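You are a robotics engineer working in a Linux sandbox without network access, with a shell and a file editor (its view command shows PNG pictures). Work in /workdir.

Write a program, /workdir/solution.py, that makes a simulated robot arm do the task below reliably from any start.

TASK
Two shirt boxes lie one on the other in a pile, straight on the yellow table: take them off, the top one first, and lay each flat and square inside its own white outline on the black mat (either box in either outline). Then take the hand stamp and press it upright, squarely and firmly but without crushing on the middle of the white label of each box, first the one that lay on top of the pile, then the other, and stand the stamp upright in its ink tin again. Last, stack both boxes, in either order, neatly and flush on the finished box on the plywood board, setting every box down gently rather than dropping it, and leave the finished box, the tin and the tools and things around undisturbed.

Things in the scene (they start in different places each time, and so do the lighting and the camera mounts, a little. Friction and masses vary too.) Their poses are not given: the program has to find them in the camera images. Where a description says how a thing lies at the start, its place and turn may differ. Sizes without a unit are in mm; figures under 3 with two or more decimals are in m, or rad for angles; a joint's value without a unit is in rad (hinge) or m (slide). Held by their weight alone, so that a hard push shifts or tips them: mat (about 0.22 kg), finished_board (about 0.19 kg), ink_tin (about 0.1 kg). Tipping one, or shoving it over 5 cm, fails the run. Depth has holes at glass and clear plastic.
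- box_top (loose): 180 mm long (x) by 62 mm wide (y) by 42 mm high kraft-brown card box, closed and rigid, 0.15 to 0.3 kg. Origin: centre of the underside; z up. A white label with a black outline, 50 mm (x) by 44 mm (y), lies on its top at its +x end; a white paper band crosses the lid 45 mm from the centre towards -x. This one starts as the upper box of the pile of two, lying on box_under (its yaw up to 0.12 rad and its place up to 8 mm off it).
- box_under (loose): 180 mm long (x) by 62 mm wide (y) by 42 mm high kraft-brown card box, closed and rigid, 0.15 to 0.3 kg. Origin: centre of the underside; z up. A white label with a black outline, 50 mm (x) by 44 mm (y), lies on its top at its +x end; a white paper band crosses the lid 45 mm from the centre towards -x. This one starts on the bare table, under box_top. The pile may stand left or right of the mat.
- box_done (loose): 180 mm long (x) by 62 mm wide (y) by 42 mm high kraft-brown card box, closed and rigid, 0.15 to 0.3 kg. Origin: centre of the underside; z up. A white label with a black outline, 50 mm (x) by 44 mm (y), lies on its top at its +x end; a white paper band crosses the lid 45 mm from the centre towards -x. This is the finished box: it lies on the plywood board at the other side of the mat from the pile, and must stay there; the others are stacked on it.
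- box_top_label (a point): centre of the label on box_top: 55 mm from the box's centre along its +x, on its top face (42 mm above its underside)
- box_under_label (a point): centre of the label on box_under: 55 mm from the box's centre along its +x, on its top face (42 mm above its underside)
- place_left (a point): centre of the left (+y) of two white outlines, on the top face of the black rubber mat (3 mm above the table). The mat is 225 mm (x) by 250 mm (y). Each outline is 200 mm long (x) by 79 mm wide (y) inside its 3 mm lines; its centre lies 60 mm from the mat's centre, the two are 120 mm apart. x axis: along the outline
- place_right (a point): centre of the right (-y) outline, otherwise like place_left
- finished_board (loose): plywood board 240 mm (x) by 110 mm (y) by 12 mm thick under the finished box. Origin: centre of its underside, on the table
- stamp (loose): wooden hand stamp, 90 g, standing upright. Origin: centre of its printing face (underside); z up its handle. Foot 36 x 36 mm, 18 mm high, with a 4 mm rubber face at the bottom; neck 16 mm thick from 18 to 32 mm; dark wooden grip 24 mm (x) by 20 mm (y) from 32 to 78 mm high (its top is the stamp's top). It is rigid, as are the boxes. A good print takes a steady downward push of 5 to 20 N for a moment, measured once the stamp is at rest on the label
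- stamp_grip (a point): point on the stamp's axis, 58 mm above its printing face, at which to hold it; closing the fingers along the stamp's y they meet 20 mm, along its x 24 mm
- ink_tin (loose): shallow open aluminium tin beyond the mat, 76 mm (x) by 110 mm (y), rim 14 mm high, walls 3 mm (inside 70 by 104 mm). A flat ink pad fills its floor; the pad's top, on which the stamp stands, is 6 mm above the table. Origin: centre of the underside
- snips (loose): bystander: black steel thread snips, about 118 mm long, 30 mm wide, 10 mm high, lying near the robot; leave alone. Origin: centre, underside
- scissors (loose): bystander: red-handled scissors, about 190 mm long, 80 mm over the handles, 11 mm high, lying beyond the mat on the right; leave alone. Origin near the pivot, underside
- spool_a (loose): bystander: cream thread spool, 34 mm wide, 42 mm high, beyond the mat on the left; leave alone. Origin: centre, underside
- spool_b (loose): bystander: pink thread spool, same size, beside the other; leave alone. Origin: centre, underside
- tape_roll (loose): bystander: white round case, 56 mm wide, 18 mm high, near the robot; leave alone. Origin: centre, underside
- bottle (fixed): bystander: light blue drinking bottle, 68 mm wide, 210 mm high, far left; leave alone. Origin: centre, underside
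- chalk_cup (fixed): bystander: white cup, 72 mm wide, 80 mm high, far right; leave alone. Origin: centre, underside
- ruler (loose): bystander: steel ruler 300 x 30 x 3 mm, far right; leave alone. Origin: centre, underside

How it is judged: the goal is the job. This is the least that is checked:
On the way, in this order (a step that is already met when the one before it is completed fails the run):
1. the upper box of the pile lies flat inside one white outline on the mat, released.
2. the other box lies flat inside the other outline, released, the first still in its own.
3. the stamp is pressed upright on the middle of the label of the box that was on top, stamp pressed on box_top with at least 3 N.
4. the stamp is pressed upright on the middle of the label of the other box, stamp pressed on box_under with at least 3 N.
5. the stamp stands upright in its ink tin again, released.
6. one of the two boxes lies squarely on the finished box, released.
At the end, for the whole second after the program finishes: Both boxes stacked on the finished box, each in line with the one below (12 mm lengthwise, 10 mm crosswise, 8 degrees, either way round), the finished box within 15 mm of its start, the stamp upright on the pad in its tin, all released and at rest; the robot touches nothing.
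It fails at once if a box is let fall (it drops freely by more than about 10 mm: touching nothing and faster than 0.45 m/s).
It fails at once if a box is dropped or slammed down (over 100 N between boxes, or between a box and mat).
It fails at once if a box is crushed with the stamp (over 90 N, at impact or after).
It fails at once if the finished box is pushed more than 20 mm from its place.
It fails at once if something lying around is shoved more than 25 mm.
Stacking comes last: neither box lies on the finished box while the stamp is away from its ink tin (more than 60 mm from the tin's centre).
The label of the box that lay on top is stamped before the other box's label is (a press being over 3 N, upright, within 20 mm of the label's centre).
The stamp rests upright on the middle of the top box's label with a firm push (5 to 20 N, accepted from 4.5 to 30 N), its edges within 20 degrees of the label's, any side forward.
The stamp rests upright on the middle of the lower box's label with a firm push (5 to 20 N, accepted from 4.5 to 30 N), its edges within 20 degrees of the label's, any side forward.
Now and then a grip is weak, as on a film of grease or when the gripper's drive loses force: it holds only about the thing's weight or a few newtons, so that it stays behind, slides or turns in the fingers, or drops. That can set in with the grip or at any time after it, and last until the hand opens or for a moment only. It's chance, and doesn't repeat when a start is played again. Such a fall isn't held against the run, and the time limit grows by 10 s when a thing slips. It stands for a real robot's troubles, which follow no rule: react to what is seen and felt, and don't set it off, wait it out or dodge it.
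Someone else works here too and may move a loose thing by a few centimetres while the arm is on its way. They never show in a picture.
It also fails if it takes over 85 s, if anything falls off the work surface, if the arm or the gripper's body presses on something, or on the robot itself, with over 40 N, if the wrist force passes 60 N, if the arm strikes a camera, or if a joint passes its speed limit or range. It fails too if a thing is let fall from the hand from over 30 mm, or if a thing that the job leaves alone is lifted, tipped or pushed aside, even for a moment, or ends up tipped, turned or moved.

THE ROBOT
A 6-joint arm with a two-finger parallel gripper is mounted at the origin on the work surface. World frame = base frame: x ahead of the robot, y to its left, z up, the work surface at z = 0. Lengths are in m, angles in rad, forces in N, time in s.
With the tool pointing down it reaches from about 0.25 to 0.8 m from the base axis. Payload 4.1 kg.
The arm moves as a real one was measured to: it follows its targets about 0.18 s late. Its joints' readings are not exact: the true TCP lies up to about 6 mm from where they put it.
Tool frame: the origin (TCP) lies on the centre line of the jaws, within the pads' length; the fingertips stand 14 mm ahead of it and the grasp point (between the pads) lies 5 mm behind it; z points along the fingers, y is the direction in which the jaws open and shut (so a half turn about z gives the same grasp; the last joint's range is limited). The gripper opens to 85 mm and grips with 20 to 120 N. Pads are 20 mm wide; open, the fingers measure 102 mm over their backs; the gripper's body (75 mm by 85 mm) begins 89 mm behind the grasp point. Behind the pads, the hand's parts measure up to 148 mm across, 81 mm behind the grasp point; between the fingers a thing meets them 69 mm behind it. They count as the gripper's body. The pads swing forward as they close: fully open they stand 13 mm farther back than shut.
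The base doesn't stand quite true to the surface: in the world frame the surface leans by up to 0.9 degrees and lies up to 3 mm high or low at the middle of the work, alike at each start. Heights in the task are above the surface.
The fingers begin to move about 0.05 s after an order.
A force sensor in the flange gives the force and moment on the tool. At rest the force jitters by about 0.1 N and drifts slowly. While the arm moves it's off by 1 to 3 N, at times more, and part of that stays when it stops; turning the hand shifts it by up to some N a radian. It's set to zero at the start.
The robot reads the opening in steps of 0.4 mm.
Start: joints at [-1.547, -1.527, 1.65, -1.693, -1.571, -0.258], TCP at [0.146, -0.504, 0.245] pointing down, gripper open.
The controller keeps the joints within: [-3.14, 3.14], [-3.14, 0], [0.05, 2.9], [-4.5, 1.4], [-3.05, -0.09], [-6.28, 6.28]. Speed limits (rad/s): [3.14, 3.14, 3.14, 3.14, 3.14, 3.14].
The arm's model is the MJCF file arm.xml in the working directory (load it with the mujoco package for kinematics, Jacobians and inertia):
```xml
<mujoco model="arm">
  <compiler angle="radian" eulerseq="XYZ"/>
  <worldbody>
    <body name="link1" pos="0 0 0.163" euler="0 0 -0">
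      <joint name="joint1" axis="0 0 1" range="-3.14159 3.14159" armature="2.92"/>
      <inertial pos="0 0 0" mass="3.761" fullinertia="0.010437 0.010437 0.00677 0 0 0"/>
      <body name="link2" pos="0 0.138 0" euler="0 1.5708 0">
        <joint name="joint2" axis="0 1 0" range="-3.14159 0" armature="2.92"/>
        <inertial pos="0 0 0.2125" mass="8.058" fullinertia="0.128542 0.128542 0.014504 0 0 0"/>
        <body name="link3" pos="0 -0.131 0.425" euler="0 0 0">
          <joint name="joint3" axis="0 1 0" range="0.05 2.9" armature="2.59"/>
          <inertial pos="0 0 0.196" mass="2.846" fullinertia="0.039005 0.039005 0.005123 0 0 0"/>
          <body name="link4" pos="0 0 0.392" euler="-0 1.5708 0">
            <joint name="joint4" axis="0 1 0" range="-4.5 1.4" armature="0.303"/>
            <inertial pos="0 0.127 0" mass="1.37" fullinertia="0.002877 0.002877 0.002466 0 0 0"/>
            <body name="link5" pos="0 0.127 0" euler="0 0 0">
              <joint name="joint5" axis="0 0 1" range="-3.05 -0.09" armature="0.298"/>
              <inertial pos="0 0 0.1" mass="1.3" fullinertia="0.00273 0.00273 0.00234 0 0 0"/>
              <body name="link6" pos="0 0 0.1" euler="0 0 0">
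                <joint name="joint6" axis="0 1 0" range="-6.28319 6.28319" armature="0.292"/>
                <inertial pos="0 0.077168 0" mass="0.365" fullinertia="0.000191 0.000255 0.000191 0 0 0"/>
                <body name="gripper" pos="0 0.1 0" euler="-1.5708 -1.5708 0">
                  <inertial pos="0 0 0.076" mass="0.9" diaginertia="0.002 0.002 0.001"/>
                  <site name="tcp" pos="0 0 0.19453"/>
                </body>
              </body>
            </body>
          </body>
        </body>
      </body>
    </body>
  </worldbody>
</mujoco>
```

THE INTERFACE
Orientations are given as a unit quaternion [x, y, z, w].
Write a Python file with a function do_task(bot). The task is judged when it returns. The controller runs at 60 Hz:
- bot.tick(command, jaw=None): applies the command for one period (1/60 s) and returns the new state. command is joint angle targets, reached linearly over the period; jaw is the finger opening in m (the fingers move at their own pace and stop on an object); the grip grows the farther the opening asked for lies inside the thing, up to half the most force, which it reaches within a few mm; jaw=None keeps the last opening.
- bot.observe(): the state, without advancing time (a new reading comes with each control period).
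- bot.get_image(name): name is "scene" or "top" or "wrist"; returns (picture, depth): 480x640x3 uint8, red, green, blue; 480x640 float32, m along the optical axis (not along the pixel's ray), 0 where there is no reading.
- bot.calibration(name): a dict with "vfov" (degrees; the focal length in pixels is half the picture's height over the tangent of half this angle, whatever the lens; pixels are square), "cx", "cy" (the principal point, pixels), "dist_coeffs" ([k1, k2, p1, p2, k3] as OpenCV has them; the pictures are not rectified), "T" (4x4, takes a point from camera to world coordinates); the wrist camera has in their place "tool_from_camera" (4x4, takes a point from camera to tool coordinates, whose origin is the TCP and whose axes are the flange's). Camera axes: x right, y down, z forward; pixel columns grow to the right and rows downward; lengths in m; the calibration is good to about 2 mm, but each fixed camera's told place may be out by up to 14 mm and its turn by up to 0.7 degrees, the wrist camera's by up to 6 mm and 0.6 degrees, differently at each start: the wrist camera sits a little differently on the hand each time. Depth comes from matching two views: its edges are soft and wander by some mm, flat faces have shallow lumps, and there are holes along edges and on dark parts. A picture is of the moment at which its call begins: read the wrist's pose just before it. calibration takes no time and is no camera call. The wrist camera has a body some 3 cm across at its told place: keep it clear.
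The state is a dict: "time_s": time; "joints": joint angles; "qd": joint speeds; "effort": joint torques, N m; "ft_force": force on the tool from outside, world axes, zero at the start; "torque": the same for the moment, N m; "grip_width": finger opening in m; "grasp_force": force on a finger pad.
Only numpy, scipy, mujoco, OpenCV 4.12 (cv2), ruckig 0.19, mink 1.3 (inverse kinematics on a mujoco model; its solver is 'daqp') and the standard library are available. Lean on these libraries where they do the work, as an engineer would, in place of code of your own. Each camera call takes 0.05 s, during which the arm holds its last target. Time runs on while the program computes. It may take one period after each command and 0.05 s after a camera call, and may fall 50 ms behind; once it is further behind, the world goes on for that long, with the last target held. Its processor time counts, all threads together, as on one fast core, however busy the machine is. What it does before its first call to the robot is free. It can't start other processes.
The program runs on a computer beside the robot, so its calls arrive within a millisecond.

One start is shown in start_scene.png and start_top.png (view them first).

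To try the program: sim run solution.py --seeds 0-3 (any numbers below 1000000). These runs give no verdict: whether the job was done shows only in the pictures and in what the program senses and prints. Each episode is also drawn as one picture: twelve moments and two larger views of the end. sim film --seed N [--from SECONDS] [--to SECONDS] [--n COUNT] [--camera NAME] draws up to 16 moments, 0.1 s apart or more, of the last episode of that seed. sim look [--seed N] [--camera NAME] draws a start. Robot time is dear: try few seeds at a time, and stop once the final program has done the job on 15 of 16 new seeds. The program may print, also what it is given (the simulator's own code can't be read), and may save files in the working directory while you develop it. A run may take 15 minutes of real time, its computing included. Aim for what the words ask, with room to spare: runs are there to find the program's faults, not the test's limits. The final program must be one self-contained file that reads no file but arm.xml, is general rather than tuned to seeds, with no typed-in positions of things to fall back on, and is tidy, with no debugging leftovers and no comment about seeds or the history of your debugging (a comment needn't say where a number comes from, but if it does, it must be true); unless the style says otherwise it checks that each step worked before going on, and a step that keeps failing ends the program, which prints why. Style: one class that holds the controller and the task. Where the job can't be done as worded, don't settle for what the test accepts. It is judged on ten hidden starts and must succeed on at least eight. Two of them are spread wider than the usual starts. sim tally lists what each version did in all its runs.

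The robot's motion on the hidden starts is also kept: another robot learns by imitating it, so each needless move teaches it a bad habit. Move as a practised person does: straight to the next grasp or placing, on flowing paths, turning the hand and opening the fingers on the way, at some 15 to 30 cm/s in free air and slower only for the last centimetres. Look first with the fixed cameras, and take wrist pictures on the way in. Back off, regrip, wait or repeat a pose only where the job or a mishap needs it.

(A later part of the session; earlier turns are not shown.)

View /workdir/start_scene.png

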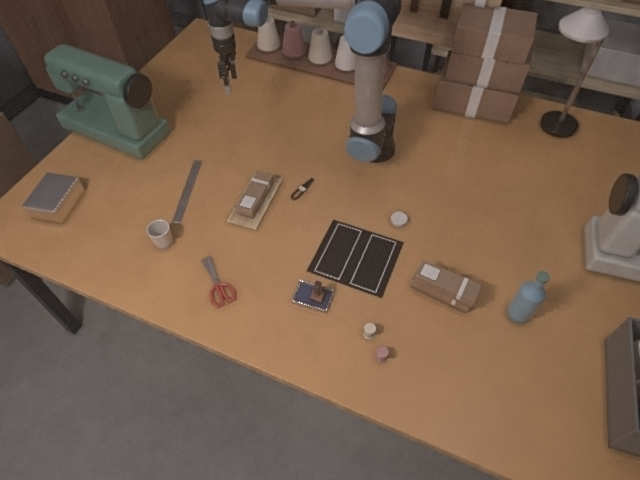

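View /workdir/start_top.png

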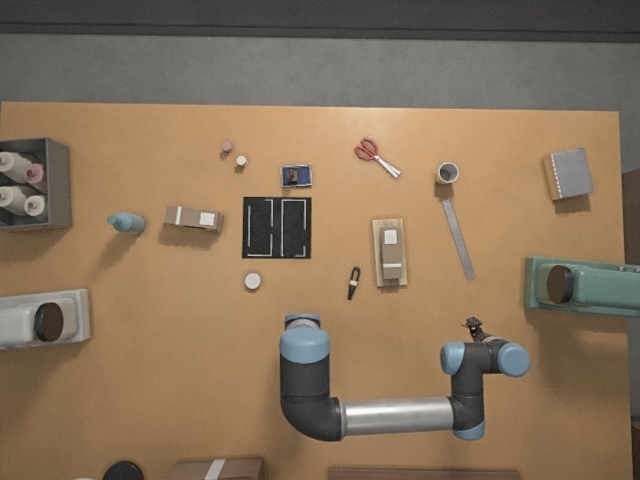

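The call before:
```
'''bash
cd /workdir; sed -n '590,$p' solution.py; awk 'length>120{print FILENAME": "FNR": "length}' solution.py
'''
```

```text
        half = np.minimum(np.minimum(index, index[::-1]) // 2, int(CORNER_RADIUS / 0.004))
        for _ in range(2):
            sums = np.vstack([np.zeros(6), np.cumsum(poses, axis=0)])
            poses = (sums[index + half + 1] - sums[index - half]) / (2 * half + 1)[:, None]

        along = lengths(poses)
        bend = np.linalg.norm(np.gradient(np.gradient(poses[:, :3], along, axis=0), along, axis=0), axis=1)
        speeds = np.minimum(CRUISE, np.sqrt(2 * ACCELERATION / (bend + 1e-6)))
        speeds = np.minimum(speeds, np.sqrt(CREEP ** 2 + (0.5 if landing else 0.8) * (along[-1] - along)))
        for i in index[-2::-1]:
            speeds[i] = min(speeds[i], np.sqrt(speeds[i + 1] ** 2 + 2 * ACCELERATION * (along[i + 1] - along[i])))
        leave = np.interp(max(rise - HEADROOM / 2, 0), marks, along)
        gate = np.interp(total - max(descent - HEADROOM / 2, 0), marks, along)
        unwinding = 0.2 * max(abs(self.commanded.q[5] - (end[3] - start[3])) - 4.0, 0)
        return SimpleNamespace(poses=poses, along=along, speeds=speeds, leave=min(leave, gate), gate=gate,
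                               cost=along[-1] + 0.1 * abs(end[3] - start[3]) + unwinding)

    def arch(self, start, end, window):
        """Poses from above start to above end, the hand turning within a window of the way."""
        share = np.linspace(0, 1, 31)
        poses = start + share[:, None] * (end - start)
        turned = np.clip((share - window[0]) / (window[1] - window[0]), 0, 1)
        poses[:, 3:] = start[3:] + ((turned + turned ** 2 * (3 - 2 * turned)) / 2)[:, None] * (end - start)[3:]
        radius = np.hypot(poses[:, 0], poses[:, 1])
        closest = radius.argmin()
        if 0 < closest < len(share) - 1:
            bow = max(min(INNER_REACH, radius[0], radius[-1]) - radius[closest], 0)
            poses[:, :2] += np.outer(4 * share * (1 - share) * bow, poses[closest, :2] / radius[closest])

        heights = self.clear_heights(poses)
        heights[[0, -1]] = np.maximum(heights[[0, -1]], [start[2], end[2]])
        outline = np.vstack([np.c_[share, heights], [[0, -1], [1, -1]]])
        ridge = np.sort([i for i in ConvexHull(outline).vertices if i < len(share)])
        poses[:, 2] = np.interp(share, share[ridge], heights[ridge])
        if self.held is None:
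            poses[:, 2] += 4 * share * (1 - share) * min(0.1 * np.linalg.norm((end - start)[:2]), 0.025)
        return poses

    def clear_heights(self, poses):
        """Least TCP height at each pose that keeps the hand and its load over everything."""
        points, margins = [self.obstacles], [np.full(len(self.obstacles), 0.025)]
        for thing in self.things:
            if thing.kind in SOLIDS and thing is not self.held:
                for half_x, half_y, bottom, top in SOLIDS[thing.kind]:
                    grid = product(np.linspace(-half_x, half_x, int(half_x / 0.01) + 2), (-half_y, 0, half_y),
                                   (bottom, top))
                    points.append(apply(thing.pose, np.array(list(grid))))
                    margins.append(np.full(len(points[-1]), 0.015))
        points, margins = np.vstack(points), np.concatenate(margins)

        parts = [corners(*part) for part in HAND_PARTS]
        if self.held is not None:
            half_x, half_y, _, top = SOLIDS[self.held.kind][0]
            parts.append(apply(self.grip, corners((-half_x, -half_y, 0), (half_x, half_y, top))))
        leans = Rotation.from_euler("YX", poses[:, 4:]).as_matrix()
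        offset = points[None, :, :2] - poses[:, None, :2]
        cos, sin = np.cos(poses[:, 3:4]), np.sin(poses[:, 3:4])
        x, y = cos * offset[..., 0] + sin * offset[..., 1], cos * offset[..., 1] - sin * offset[..., 0]
        heights = np.zeros(len(poses))
        for part in parts:
            leaning = leans @ part.T
            low, high = leaning.min(axis=2), leaning.max(axis=2)
            distance = np.hypot(x - np.clip(x, low[:, :1], high[:, :1]), y - np.clip(y, low[:, 1:2], high[:, 1:2]))
            # What stands close by at either end counts only where the way comes closer still.
            near = distance <= np.clip(np.minimum(distance[0], distance[-1]) - 0.003, 0, margins)
            tallest = np.where(near, points[:, 2], 0).max(axis=1)
            heights = np.maximum(heights, np.maximum(tallest, CLUTTER_HEIGHT) + HEADROOM - low[:, 2])
        return heights

    # ---------------------------------------------------------------- cameras

    @staticmethod
    def camera(calibration):
        focal = 240 / np.tan(np.radians(calibration["vfov"]) / 2)
        matrix = np.array([[focal, 0, calibration["cx"]], [0, focal, calibration["cy"]], [0, 0, 1]])
        maps = cv2.initUndistortRectifyMap(matrix, np.asarray(calibration["dist_coeffs"], float), None, matrix,
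                                           (640, 480), cv2.CV_32FC1)
        mount = calibration["T"] if "T" in calibration else FLIP @ calibration["tool_from_camera"]
        return SimpleNamespace(matrix=matrix, maps=maps, mount=np.array(mount))

    def picture(self, name):
        """A rectified picture with the pose of its camera."""
        camera = self.cameras[name]
        self.state = self.bot.observe()
        hand, time = self.hand(), self.state["time_s"]
        rgb, depth = self.bot.get_image(name)
        self.state = self.bot.observe()
        return SimpleNamespace(rgb=cv2.remap(rgb, *camera.maps, cv2.INTER_LINEAR),
                               depth=cv2.remap(cv2.medianBlur(depth, 5), *camera.maps, cv2.INTER_NEAREST),
                               matrix=camera.matrix, hand=hand, time=time,
                               pose=hand @ camera.mount if name == "wrist" else camera.mount)

    @staticmethod
    def cloud(view, pose, stride):
        """Every stride-th pixel as a point, for a camera at pose; NaN without a reading."""
        depth = view.depth[::stride, ::stride]
        depth = np.where(depth > 0, depth, np.nan)
        x = (np.arange(0, 640, stride) - view.matrix[0, 2]) / view.matrix[0, 0]
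        y = (np.arange(0, 480, stride) - view.matrix[1, 2]) / view.matrix[1, 1]
        return cv2.transform(np.dstack([x * depth, y[:, None] * depth, depth]), pose[:3])

    @staticmethod
    def unwarp(view, plane, half, cell):
        """The picture on a square grid in a plane: colour, and height over it of what is seen."""
        seen = np.linalg.inv(view.pose) @ plane
        size = 2 * half + 1
        to_camera = seen[:3, [0, 1, 3]] @ [[cell, 0, -half * cell], [0, cell, -half * cell], [0, 0, 1]]
        warp = view.matrix @ to_camera
        rgb = cv2.warpPerspective(view.rgb, warp, (size, size), flags=cv2.INTER_LINEAR | cv2.WARP_INVERSE_MAP)
        depth = cv2.warpPerspective(view.depth, warp, (size, size), flags=cv2.INTER_NEAREST | cv2.WARP_INVERSE_MAP)
        steps = np.arange(size, dtype=np.float32)
        plane_depth = to_camera[2, 0] * steps + (to_camera[2, 1] * steps + to_camera[2, 2])[:, None]
        rise = np.linalg.inv(seen)[2, 3] * (1 - depth / plane_depth)
        return rgb, np.where(depth > 0, rise, np.nan).astype(np.float32)

    def calibrate_wrist(self):
        """Correct the wrist camera's place on the hand by the open fingertips in its picture."""
        camera, view = self.cameras["wrist"], self.picture("wrist")
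        (focal, _, cx), (_, _, cy), _ = camera.matrix
        near = morph(view.depth < 0.28, cv2.MORPH_OPEN, 5)
        near[:int(cy)] = False
        tops, edges = [], []
        for side in (-1, 1):
            columns = int(cx) + side * np.arange(160)
            finger = near[:, columns]
            top = np.argmax(finger.sum(axis=1) >= 6)
            tops.append(top + BLEED)
            edges.append(columns[finger[top + 5:top + 35].argmax(axis=1)].mean() + side * BLEED)
        distance = focal * self.state["grip_width"] / (edges[1] - edges[0]) + FINGERTIP_CORNER[0] * camera.mount[0, 2]
        ray = np.array([(np.mean(edges) - cx) / focal, (np.mean(tops) - cy) / focal, 1])
        error = apply(camera.mount, ray * distance) - FINGERTIP_CORNER
        if np.linalg.norm(error) < 0.015:
            camera.mount[:3, 3] -= error

    def fixed_picture(self, name):
        """A picture from a fixed camera, its pose corrected so that the table lies at z = 0."""
        view = self.picture(name)
        points = self.cloud(view, view.pose, 6).reshape(-1, 3)
        points = points[(np.hypot(points[:, 0], points[:, 1]) < 0.8) & (points[:, 0] > 0.2)]
        middle = points[:, :2].mean(axis=0)
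        columns = np.c_[points[:, :2] - middle, np.ones(len(points))]
        (slope_x, slope_y, height), _ = robust_fit(columns, points[:, 2], (0.03, 0.012, 0.007, 0.007))
        view.pose = frame(*middle) @ np.linalg.inv(frame(*middle, height, 0, -slope_x, slope_y)) @ view.pose
        return view

    def survey(self):
        """Find the things of the job and the obstacles with the fixed cameras."""
        views, poses = [self.fixed_picture("top")], []
        for name, kind, base in [("pile", "box", BOX[2]), ("finished box", "box", BOARD_HEIGHT),
                                 ("mat", "mat", 0.0), ("ink tin", "tin", 0.0)]:
            taken = poses[-1] if kind == "tin" else None
            pose = self.find_face(views[0], kind, base, taken)
            if pose is None:
                views[1:] = views[1:] or [self.fixed_picture("scene")]
                pose = self.find_face(views[1], kind, base, taken)
            if pose is None:
                raise RuntimeError(f"the {name} is not to be seen")
            poses.append(pose)
        pile, finished, mat, tin = poses

        points = self.cloud(views[0], views[0].pose, 1)
        raised = morph((points[..., 2] > CLUTTER_HEIGHT + 0.008) & (points[..., 2] < 0.225), cv2.MORPH_OPEN, 3)
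        points = points[raised]
        radius = np.hypot(points[:, 0], points[:, 1])
        points = points[(radius > 0.27) & (radius < 0.95) & (points[:, 0] > 0.1)]

        def over(pose, size):
            return np.all(np.abs(apply(np.linalg.inv(pose), points)[:, :2]) < np.array(size[:2]) / 2 + 0.018, axis=1)

        handle = points[over(tin, FACES["tin"]) & (points[:, 2] > 0.05)]
        stamp = tin @ frame(z=FACES["tin"][2])
        if len(handle):
            stamp[:2, 3] = np.median(handle[:, :2], axis=0)
        points = points[~(over(pile, BOX) | over(finished, BOX) | over(tin, FACES["tin"]))]
        points = points[np.argsort(-points[:, 2])]
        self.obstacles = points[np.unique(np.round(points[:, :2] / 0.012), axis=0, return_index=True)[1]]

        found = [("upper box", "box", pile), ("lower box", "box", pile @ frame(z=-BOX[2])),
                 ("finished box", "box", finished), ("mat", "mat", mat), ("ink tin", "tin", tin),
                 ("stamp", "stamp", stamp)]
        self.things = [SimpleNamespace(name=name, kind=kind, pose=pose, certainty=np.zeros((3, 3)), seen=-1.0,
                                       tried=-1.0, sure=False, label=0.0, lost=False) for name, kind, pose in found]
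        self.surveyed = {name: pose[:2, 3] for name, _, pose in found if name not in ("lower box", "stamp")}
        return self.things

    def find_face(self, view, kind, base, mat=None):
        """Pose of the thing in the arm's reach that stands at height base and is not the mat."""
        length, width, height = FACES[kind]
        half, cell = 235, 0.003
        plane = frame(x=0.5, z=base + height)
        rgb, rise = self.unwarp(view, plane, half, cell)
        like = coloured_like(kind, rgb) & (np.abs(rise) < 0.011) & footprint(plane, half, cell, plane, (0.7, 1.4))
        hidden = ~(rise < 0.011)
        if mat is not None:
            like &= ~footprint(plane, half, cell, mat, FACES["mat"], 0.004)
        evidence = np.where(like, 1, np.where(hidden, 0, -1)).astype(np.float32)
        guess = self.match_rectangle(evidence, cell, length, width, half * cell, np.radians(np.arange(-90, 90, 6)), 0.0)
        outline = np.array([length, width]) * [[-0.5], [0.5]]
        guess, _ = self.fit_edges(evidence, np.zeros_like(hidden), cell, [outline], guess, guess, 0.0)
        pose = plane @ frame(*guess[:2], -height, guess[2])
        return pose if like[footprint(plane, half, cell, pose, (length, width))].mean() > 0.5 else None

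    # ---------------------------------------------------------------- tracking

    def in_view(self, thing):
        x, y, z = apply(np.linalg.inv(self.hand() @ self.cameras["wrist"].mount), thing.pose[:3, 3])
        margin = FACES[thing.kind][0] / 3
        standing = thing is not self.held and not thing.lost and tilt(thing.pose) < FALLEN
        return standing and abs(x) < 0.75 * z + margin and abs(y) < 0.55 * z + margin

    def look(self, *wanted):
        """Take a wrist picture; update the grip and two things in view, the wanted ones first."""
        view = self.picture("wrist")
        if self.held is not None and not self.dropped():
            self.measure_grip(view)
        names = [thing.name for thing in wanted if thing is not None]
        shown = sorted(filter(self.in_view, self.things), key=lambda thing: (thing.name not in names, thing.tried))
        for thing in shown[:2]:
            if tilt(view.hand) > (FALLEN if thing.name in names else 0.25):
                continue
            thing.tried = view.time
            self.track(view, thing)
            if thing.sure and thing.name in self.surveyed:
                self.register(thing)
        return view

    def register(self, thing):
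        """Move what only the fixed camera has seen by its error, as the wrist camera finds it."""
        before = np.median(self.survey_errors or [np.zeros(2)], axis=0)
        self.survey_errors.append(thing.pose[:2, 3] - self.surveyed.pop(thing.name))
        change = np.median(self.survey_errors, axis=0) - before
        self.obstacles[:, :2] += change
        for other in self.things:
            if other.seen < 0:
                other.pose = frame(*change) @ other.pose

    def measure_grip(self, view):
        """Pose of the held thing in the hand, from its profile midway between the fingers."""
        mount = self.cameras["wrist"].mount
        points = self.cloud(view, mount, 2)[:, 130:190].reshape(-1, 3)
        points = points[(np.abs(points[:, 1]) < 0.005) & (points[:, 2] < 0.07)]
        x, z, pitch = self.box_in_hand(points, mount) if self.held.kind == "box" else self.stamp_in_hand(points)
        if abs(pitch) < 0.025:  # within the camera's own error: the thing is level
            x, pitch = x + np.sin(pitch) * GRASPS[self.held.kind].height, 0.0
        self.grip = frame(x, 0, z, 0, pitch)
        self.held.pose = view.hand @ self.grip @ self.held_turn

    def box_in_hand(self, points, mount):
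        middle = points[(points[:, 0] > -0.03) & (points[:, 0] < 0.05)]
        if len(middle) < 50:
            return unframe(self.grip)[[0, 2, 4]]
        (slope, top), _ = robust_fit(np.c_[middle[:, 0], np.ones(len(middle))], middle[:, 2], (0.02, 0.004, 0.002))
        lid = frame(z=top, pitch=-np.arctan(slope))
< truncated lines 254-278 >
...pose from the visible edges of its face."""
        length, width, height = FACES[thing.kind]
        face = thing.pose @ frame(z=height)
        cell, search, turns = max(length, 0.1) / 120, SEARCH, np.radians(np.arange(-25, 26, 5))
        if thing.kind == "stamp":
            face = self.find_handle(view, thing)
            search, turns = 0.004, np.radians(np.arange(-45, 45, 5))
            if face is None:
                return
        half = int((max(length, width) / 2 + search + 0.012) / cell)
        within = partial(footprint, face, half, cell)
        enough = (0.00005 if thing.kind == "stamp" else 0.0022) / cell ** 2
        rgb, rise = self.unwarp(view, face, half, cell)
        if thing.kind != "stamp":
            level = rise[within(face, (length, width), 0) & coloured_like(thing.kind, rgb) & (np.abs(rise) < 0.016)]
            if len(level) < enough / 3:
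                return
            if abs(np.median(level)) > 0.0007:
                face = face @ frame(z=np.median(level))
                rgb, rise = self.unwarp(view, face, half, cell)

        hidden = morph(rise > 0.004 + 0.008 * (thing.kind == "tin"), cv2.MORPH_DILATE, 5)
        for other in self.things:
            alike = ((other.kind in SOLIDS) == (thing.kind in SOLIDS)
                     and abs(other.pose[2, 3] + FACES[other.kind][2] - face[2, 3]) < 0.012)
            if alike and other.name != thing.name and other is not self.held and not other.lost:
                hidden |= within(other.pose, FACES[other.kind], 0.004)
        like = coloured_like(thing.kind, rgb) & (rise > (-0.0025 if thing.kind in SOLIDS else -0.008))
        inside = morph(like, cv2.MORPH_OPEN, 3) & ~hidden
        outside = ~like & ~hidden & ~np.isnan(rise)
        evidence = inside.astype(np.float32) - outside

        guess = prior = unframe(np.linalg.inv(face) @ thing.pose)[[0, 1, 3]]
        expected = face @ frame(*prior[:2], 0, prior[2])
        covered = within(expected, (length, width), -0.003)
        around = within(expected, (length, width), 0.010) & ~within(expected, (length, width), 0.004)
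        if outside[covered].sum() + inside[around].sum() >= 0.005 * inside[covered].sum():
            guess = self.match_rectangle(evidence, cell, length, width, search, turns, 0.15)
            covered = within(face @ frame(*guess[:2], 0, guess[2]), (length, width), -0.003)
        moved = np.hypot(*(guess - prior)[:2]) > 0.008 or abs(guess[2] - prior[2]) > 0.12
        shown = inside[covered].sum()
        if shown < (enough if moved else enough / 2) or outside[covered].sum() > 0.15 * shown:
            return
        memory = np.zeros((3, 3)) if moved else 0.3 * thing.certainty
        if thing.kind == "mat":
            image = cv2.morphologyEx(rgb[..., 2], cv2.MORPH_TOPHAT, np.ones((5, 5), np.uint8))
            rectangles = [(np.array(OUTLINE) * [[-0.5], [0.5]] + [0, side * OUTLINE_OFFSET]) for side in (-1, 1)]
        else:
            camera = (np.linalg.inv(face @ frame(*guess[:2], 0, guess[2])) @ view.pose)[:3, 3]
            sides, halves = np.array([[-1], [1]]), np.array([length, width]) / 2
            errors = edge_error((sides * camera[:2] - halves) / camera[2]) * (thing.kind in SOLIDS)
            image, rectangles = evidence, [sides * (halves + errors)]
        guess, thing.certainty = self.fit_edges(image, hidden, cell, rectangles, guess, guess if moved else prior,
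                                                memory, drawn=thing.kind == "mat")
        thing.sure = (thing.sure and not moved) or np.linalg.eigvalsh(thing.certainty)[0] > 1.0
        placed = face @ frame(*guess[:2], 0, guess[2])
        if thing.kind == "box":
            thing.label += self.label_vote(rgb, inside, [within(placed @ frame(x=end * 0.067), (0.018, 0.030), 0)
                                                         for end in (1, 0, -1)])
        lift = 0.0 if thing.kind == "stamp" else np.median(rise[inside & covered])
        thing.pose, thing.seen = placed @ frame(z=lift - height), view.time

    def stray_points(self, view, thing, radius, margin):
        """The largest patch near a lost thing that is not the hand, an obstacle or another thing."""
        points = self.cloud(view, view.pose, 2)
        stray = ((points[..., 2] > self.tin.pose[2, 3] + 0.011 + margin) & (points[..., 2] < 0.16)
                 & (np.linalg.norm(points[..., :2] - thing.pose[:2, 3], axis=2) < radius))
        candidates = points[stray]
        known = cKDTree(np.vstack([self.obstacles, [0, 0, 0]])).query(candidates)[0] < 0.012 + margin
        in_hand = apply(np.linalg.inv(view.hand), candidates)
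        beside = np.abs(in_hand[:, 1]) > self.state["grip_width"] / 2 - margin
        known |= (in_hand[:, 2] > 0.06) | (beside & (np.abs(in_hand[:, 0]) < 0.015 + margin) & (in_hand[:, 2] > -0.014)
                                           & (np.abs(in_hand[:, 1]) < 0.075))
        for other in self.things:
            if other.kind in SOLIDS and other is not thing:
                known |= solid_distance(other.kind, apply(np.linalg.inv(other.pose), candidates)) < margin
        stray[stray] = ~known
        _, labels, stats, _ = cv2.connectedComponentsWithStats(morph(stray, cv2.MORPH_OPEN, 3).astype(np.uint8))
        return points[labels == 1 + stats[1:, cv2.CC_STAT_AREA].argmax()] if len(stats) > 1 else None

    def locate(self, view, thing):
        """Find a lost thing in a wrist picture, at whatever height and lean it has come to rest."""
        points = self.stray_points(view, thing, 0.2, 0.006)
        if points is None or len(points) < 60:
            return False
        pose = self.box_from_points(view, points, thing.pose) if thing.kind == "box" else self.stamp_from_points(points)
        if pose is None:
            return False
        if tilt(pose) < (0.03 if thing.kind == "box" else 0.08):
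            pose = frame(*unframe(pose)[:4])
        found = SimpleNamespace(**{**vars(thing), "pose": pose, "certainty": np.zeros((3, 3)), "sure": False,
                                   "label": 0.0, "lost": False})
        if tilt(pose) < FALLEN:
            self.track(view, found)
            if not found.sure:
                return False
        vars(thing).update(vars(found))
        return True

    def box_from_points(self, view, points, last):
        """Rough pose of a box from the upward plane that most of its points lie on."""
        samples = points[np.random.default_rng(0).integers(len(points), size=(100, 3))]
        normals = np.cross(samples[:, 1] - samples[:, 0], samples[:, 2] - samples[:, 0])
        normals /= np.linalg.norm(normals, axis=1, keepdims=True) + 1e-12
        on_plane = np.abs(np.einsum("ijk,ik->ij", points - samples[:, :1], normals)) < 0.0015
        points = points[on_plane[(on_plane.sum(axis=1) * (np.abs(normals[:, 2]) > np.cos(FALLEN))).argmax()]]
        if len(points) < 60:
            return None
        face = frame(*points.mean(axis=0))
        along, _, up = np.linalg.svd(points - face[:3, 3], full_matrices=False)[2]
        along, up = along * np.copysign(1, along @ last[:3, 0]), up * np.sign(up[2])
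        face[:3, :3] = np.column_stack([along, np.cross(up, along), up])
        low, high = np.percentile(apply(np.linalg.inv(face), points), [1, 99], axis=0)
        face = face @ frame(*(low + high)[:2] / 2)
        length, width, _ = high - low
        if width > 0.050 or length < 0.160 or face[2, 3] - self.tin.pose[2, 3] < 0.055:
            return face @ frame(z=-BOX[2])
        # It lies on its side. The end of the white band shows on the half that the lid covers.
        rgb, rise = self.unwarp(view, face, 60, 0.001)
        rows = np.nonzero((np.abs(rise) < 0.002) & (rgb[..., 2] > 0.85 * rgb[..., 0]))[0]
        if len(rows) < 30:
            return None
        return face @ frame(z=-BOX[1] / 2, roll=np.copysign(np.pi / 2, 60 - rows.mean())) @ frame(z=-BOX[2] / 2)

    @staticmethod
    def stamp_from_points(points):
        """Pose of the stamp, standing or lying, that fits its points; None if none does."""
        points = points[::len(points) // 300 + 1]
        middle = points.mean(axis=0)
        x, y, z = np.linalg.svd(points - middle, full_matrices=False)[2][0]
        top = points[points[:, 2] > points[:, 2].max() - 0.006].mean(axis=0)
        starts = [frame(*top, yaw) @ frame(z=-STAMP_HEIGHT) for yaw in (0, 0.8, 1.6, 2.4)]
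        starts += [frame(*middle - [0, 0, 0.012], np.arctan2(end * y, end * x), np.arccos(end * z))
                   @ frame(z=-STAMP_HEIGHT / 2, yaw=yaw) for end in (-1, 1) for yaw in (0, np.pi / 2)]

        def fit(start):
            result = least_squares(lambda step: solid_distance("stamp", apply(np.linalg.inv(start @ frame(*step)), points)),
                                   np.zeros(6), loss="cauchy", f_scale=0.002, x_scale=[1, 1, 1, 30, 30, 30], max_nfev=15)
            return result.cost, np.mean(np.abs(result.fun) < 0.002), start @ frame(*result.x)

        _, share, pose = min(map(fit, starts), key=lambda result: result[0])
        return pose if share > 0.7 else None

    def find_handle(self, view, stamp):
        """The frame of the top of the stamp's foot, placed by the top of its handle."""
        top, cell, half = stamp.pose @ frame(z=STAMP_HEIGHT), 0.001, int(SEARCH / 0.001)
        for bound in (0.016, 0.003):
            rise = self.unwarp(view, top, half, cell)[1]
            _, labels, stats, centres = cv2.connectedComponentsWithStats(
                morph(np.abs(rise) < bound, cv2.MORPH_OPEN, 7).astype(np.uint8))
            fitting = [i for i in range(1, len(stats)) if 280 < stats[i, cv2.CC_STAT_AREA] < 1100]
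            if not fitting:
                return None
            i = min(fitting, key=lambda i: np.linalg.norm(centres[i] - half))
            top = top @ frame(*(centres[i] - half) * cell, np.percentile(rise[labels == i], 70))
            half = 30
        return top @ frame(z=FACES["stamp"][2] - STAMP_HEIGHT)

    @staticmethod
    def match_rectangle(evidence, cell, length, width, search, turns, reluctance):
        """Rough (x, y, yaw) of the rectangle that best explains the evidence.

        Evidence is 1 on the face, -1 beside it and 0 where hidden. Reluctance keeps the
        rectangle from leaving the middle of the grid, or turning, without good reason.
        """
        coarse = cv2.pyrDown(evidence)
        cell *= 2
        middle, span = (len(evidence) - 1) / 4, int(search / cell)
        inner = tuple(2 * int(side / cell / 2) + 1 for side in (length, width))
        outer = (inner[0] + 6, inner[1] + 6)
        size = 2 * span + max(outer)
        window = np.s_[size // 2 - span:size // 2 + span + 1]
        steps = np.arange(-span, span + 1)
        distance = np.hypot(steps, steps[:, None])
        best = (-np.inf, None)
        for turn in turns:
            rotation = frame(yaw=turn)[:2, :2]
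            warp = np.c_[rotation, middle - rotation @ [size // 2, size // 2]]
            turned = cv2.warpAffine(coarse, warp, (size, size), flags=cv2.INTER_LINEAR | cv2.WARP_INVERSE_MAP)
            face = np.maximum(turned, 0)
            score = (cv2.boxFilter(turned + face, -1, inner, normalize=False)
                     - cv2.boxFilter(face, -1, outer, normalize=False))[window, window]
            score = score - reluctance * min(inner) * (distance + 0.2 * max(inner) * abs(turn))
            row, column = np.unravel_index(score.argmax(), score.shape)
            if score[row, column] > best[0]:
                best = score[row, column], np.r_[rotation @ [steps[column], steps[row]] * cell, turn]
        return best[1]

    @staticmethod
    def fit_edges(image, hidden, cell, rectangles, guess, prior, memory, drawn=False):
        """Refine (x, y, yaw) on the sides that show of rectangles (low corner, high corner).

        The sides are steps in the image from 1 to -1 or, if drawn, bright lines. What they
        leave open stays with the prior. Returns the pose and its information matrix.
        """
        sides = []
        for (x0, y0), (x1, y1) in rectangles:
            for y in np.arange(y0 + 0.004, y1 - 0.003, 2 * cell):
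                sides += [(x0, y, -1, 0), (x1, y, 1, 0)]
            for x in np.arange(x0 + 0.004, x1 - 0.003, 2 * cell):
                sides += [(x, y0, 0, -1), (x, y1, 0, 1)]
        places, normals = np.hsplit(np.array(sides), 2)
        radius = places[:, 0].max()
        lever = (places[:, 0] * normals[:, 1] - places[:, 1] * normals[:, 0]) / radius
        units, across = np.array([1, 1, radius]), np.arange(-5, 6) * cell
        layers = np.dstack([image, hidden]).astype(np.float32)
        for _ in range(3):
            rotation = frame(yaw=guess[2])[:2, :2]
            probes = (places[:, None] + across[:, None] * normals[:, None]) @ rotation.T + guess[:2]
            probes = (probes / cell + len(image) // 2).astype(np.float32)
            profile, blocked = np.moveaxis(cv2.remap(layers, probes, None, cv2.INTER_LINEAR), 2, 0)
            if drawn:
                peak = np.maximum(profile - profile.max(axis=1, keepdims=True) / 3, 0)
                usable = profile.max(axis=1) > 25
                offsets = peak @ across / (peak.sum(axis=1) + 1e-6)
                usable &= ~(blocked * peak).any(axis=1) & (blocked[:, 5] == 0)
            else:
                # Only the part of a profile from its first sample on the face outwards counts.
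                counts = np.maximum.accumulate(profile > 0.9, axis=1)
                spoilt = np.where(counts, blocked > 0, profile < -0.5).any(axis=1)
                usable = counts[:, -1] & (profile[:, -1] < -0.5) & ~spoilt
                offsets = np.where(counts, profile, 1).sum(axis=1) * cell / 2
            jacobian = np.c_[normals @ rotation.T, lever]
            weights, stiffness = usable * 1.0, memory + 0.3 * np.eye(3)
            for _ in range(3):
                information = (jacobian.T * weights) @ jacobian
                step = np.linalg.solve(information + stiffness,
                                       (jacobian.T * weights) @ offsets + stiffness @ ((prior - guess) * units))
                weights = usable / (1 + ((offsets - jacobian @ step) / 0.002) ** 2)
            guess = guess + step / units
        return guess, information + memory

    @staticmethod
    def label_vote(rgb, inside, patches):
        """Above zero if the +x end of a lid looks white beside its middle or the -x end does not."""
        whiteness = []
        for patch in patches:
            shown = rgb[patch & inside]
            whiteness.append(shown[:, 2].mean() / shown[:, 0].mean() if len(shown) > 0.3 * patch.sum() else np.nan)
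        ahead, middle, behind = whiteness
        return np.nansum([ahead - middle - 0.08, middle + 0.08 - behind, ahead - behind])


def do_task(bot):
    try:
        BoxStamper(bot).run()
    except RuntimeError as reason:
        print(f"stopped: {reason}")
solution.py: 1003: 124
solution.py: 1004: 121
```

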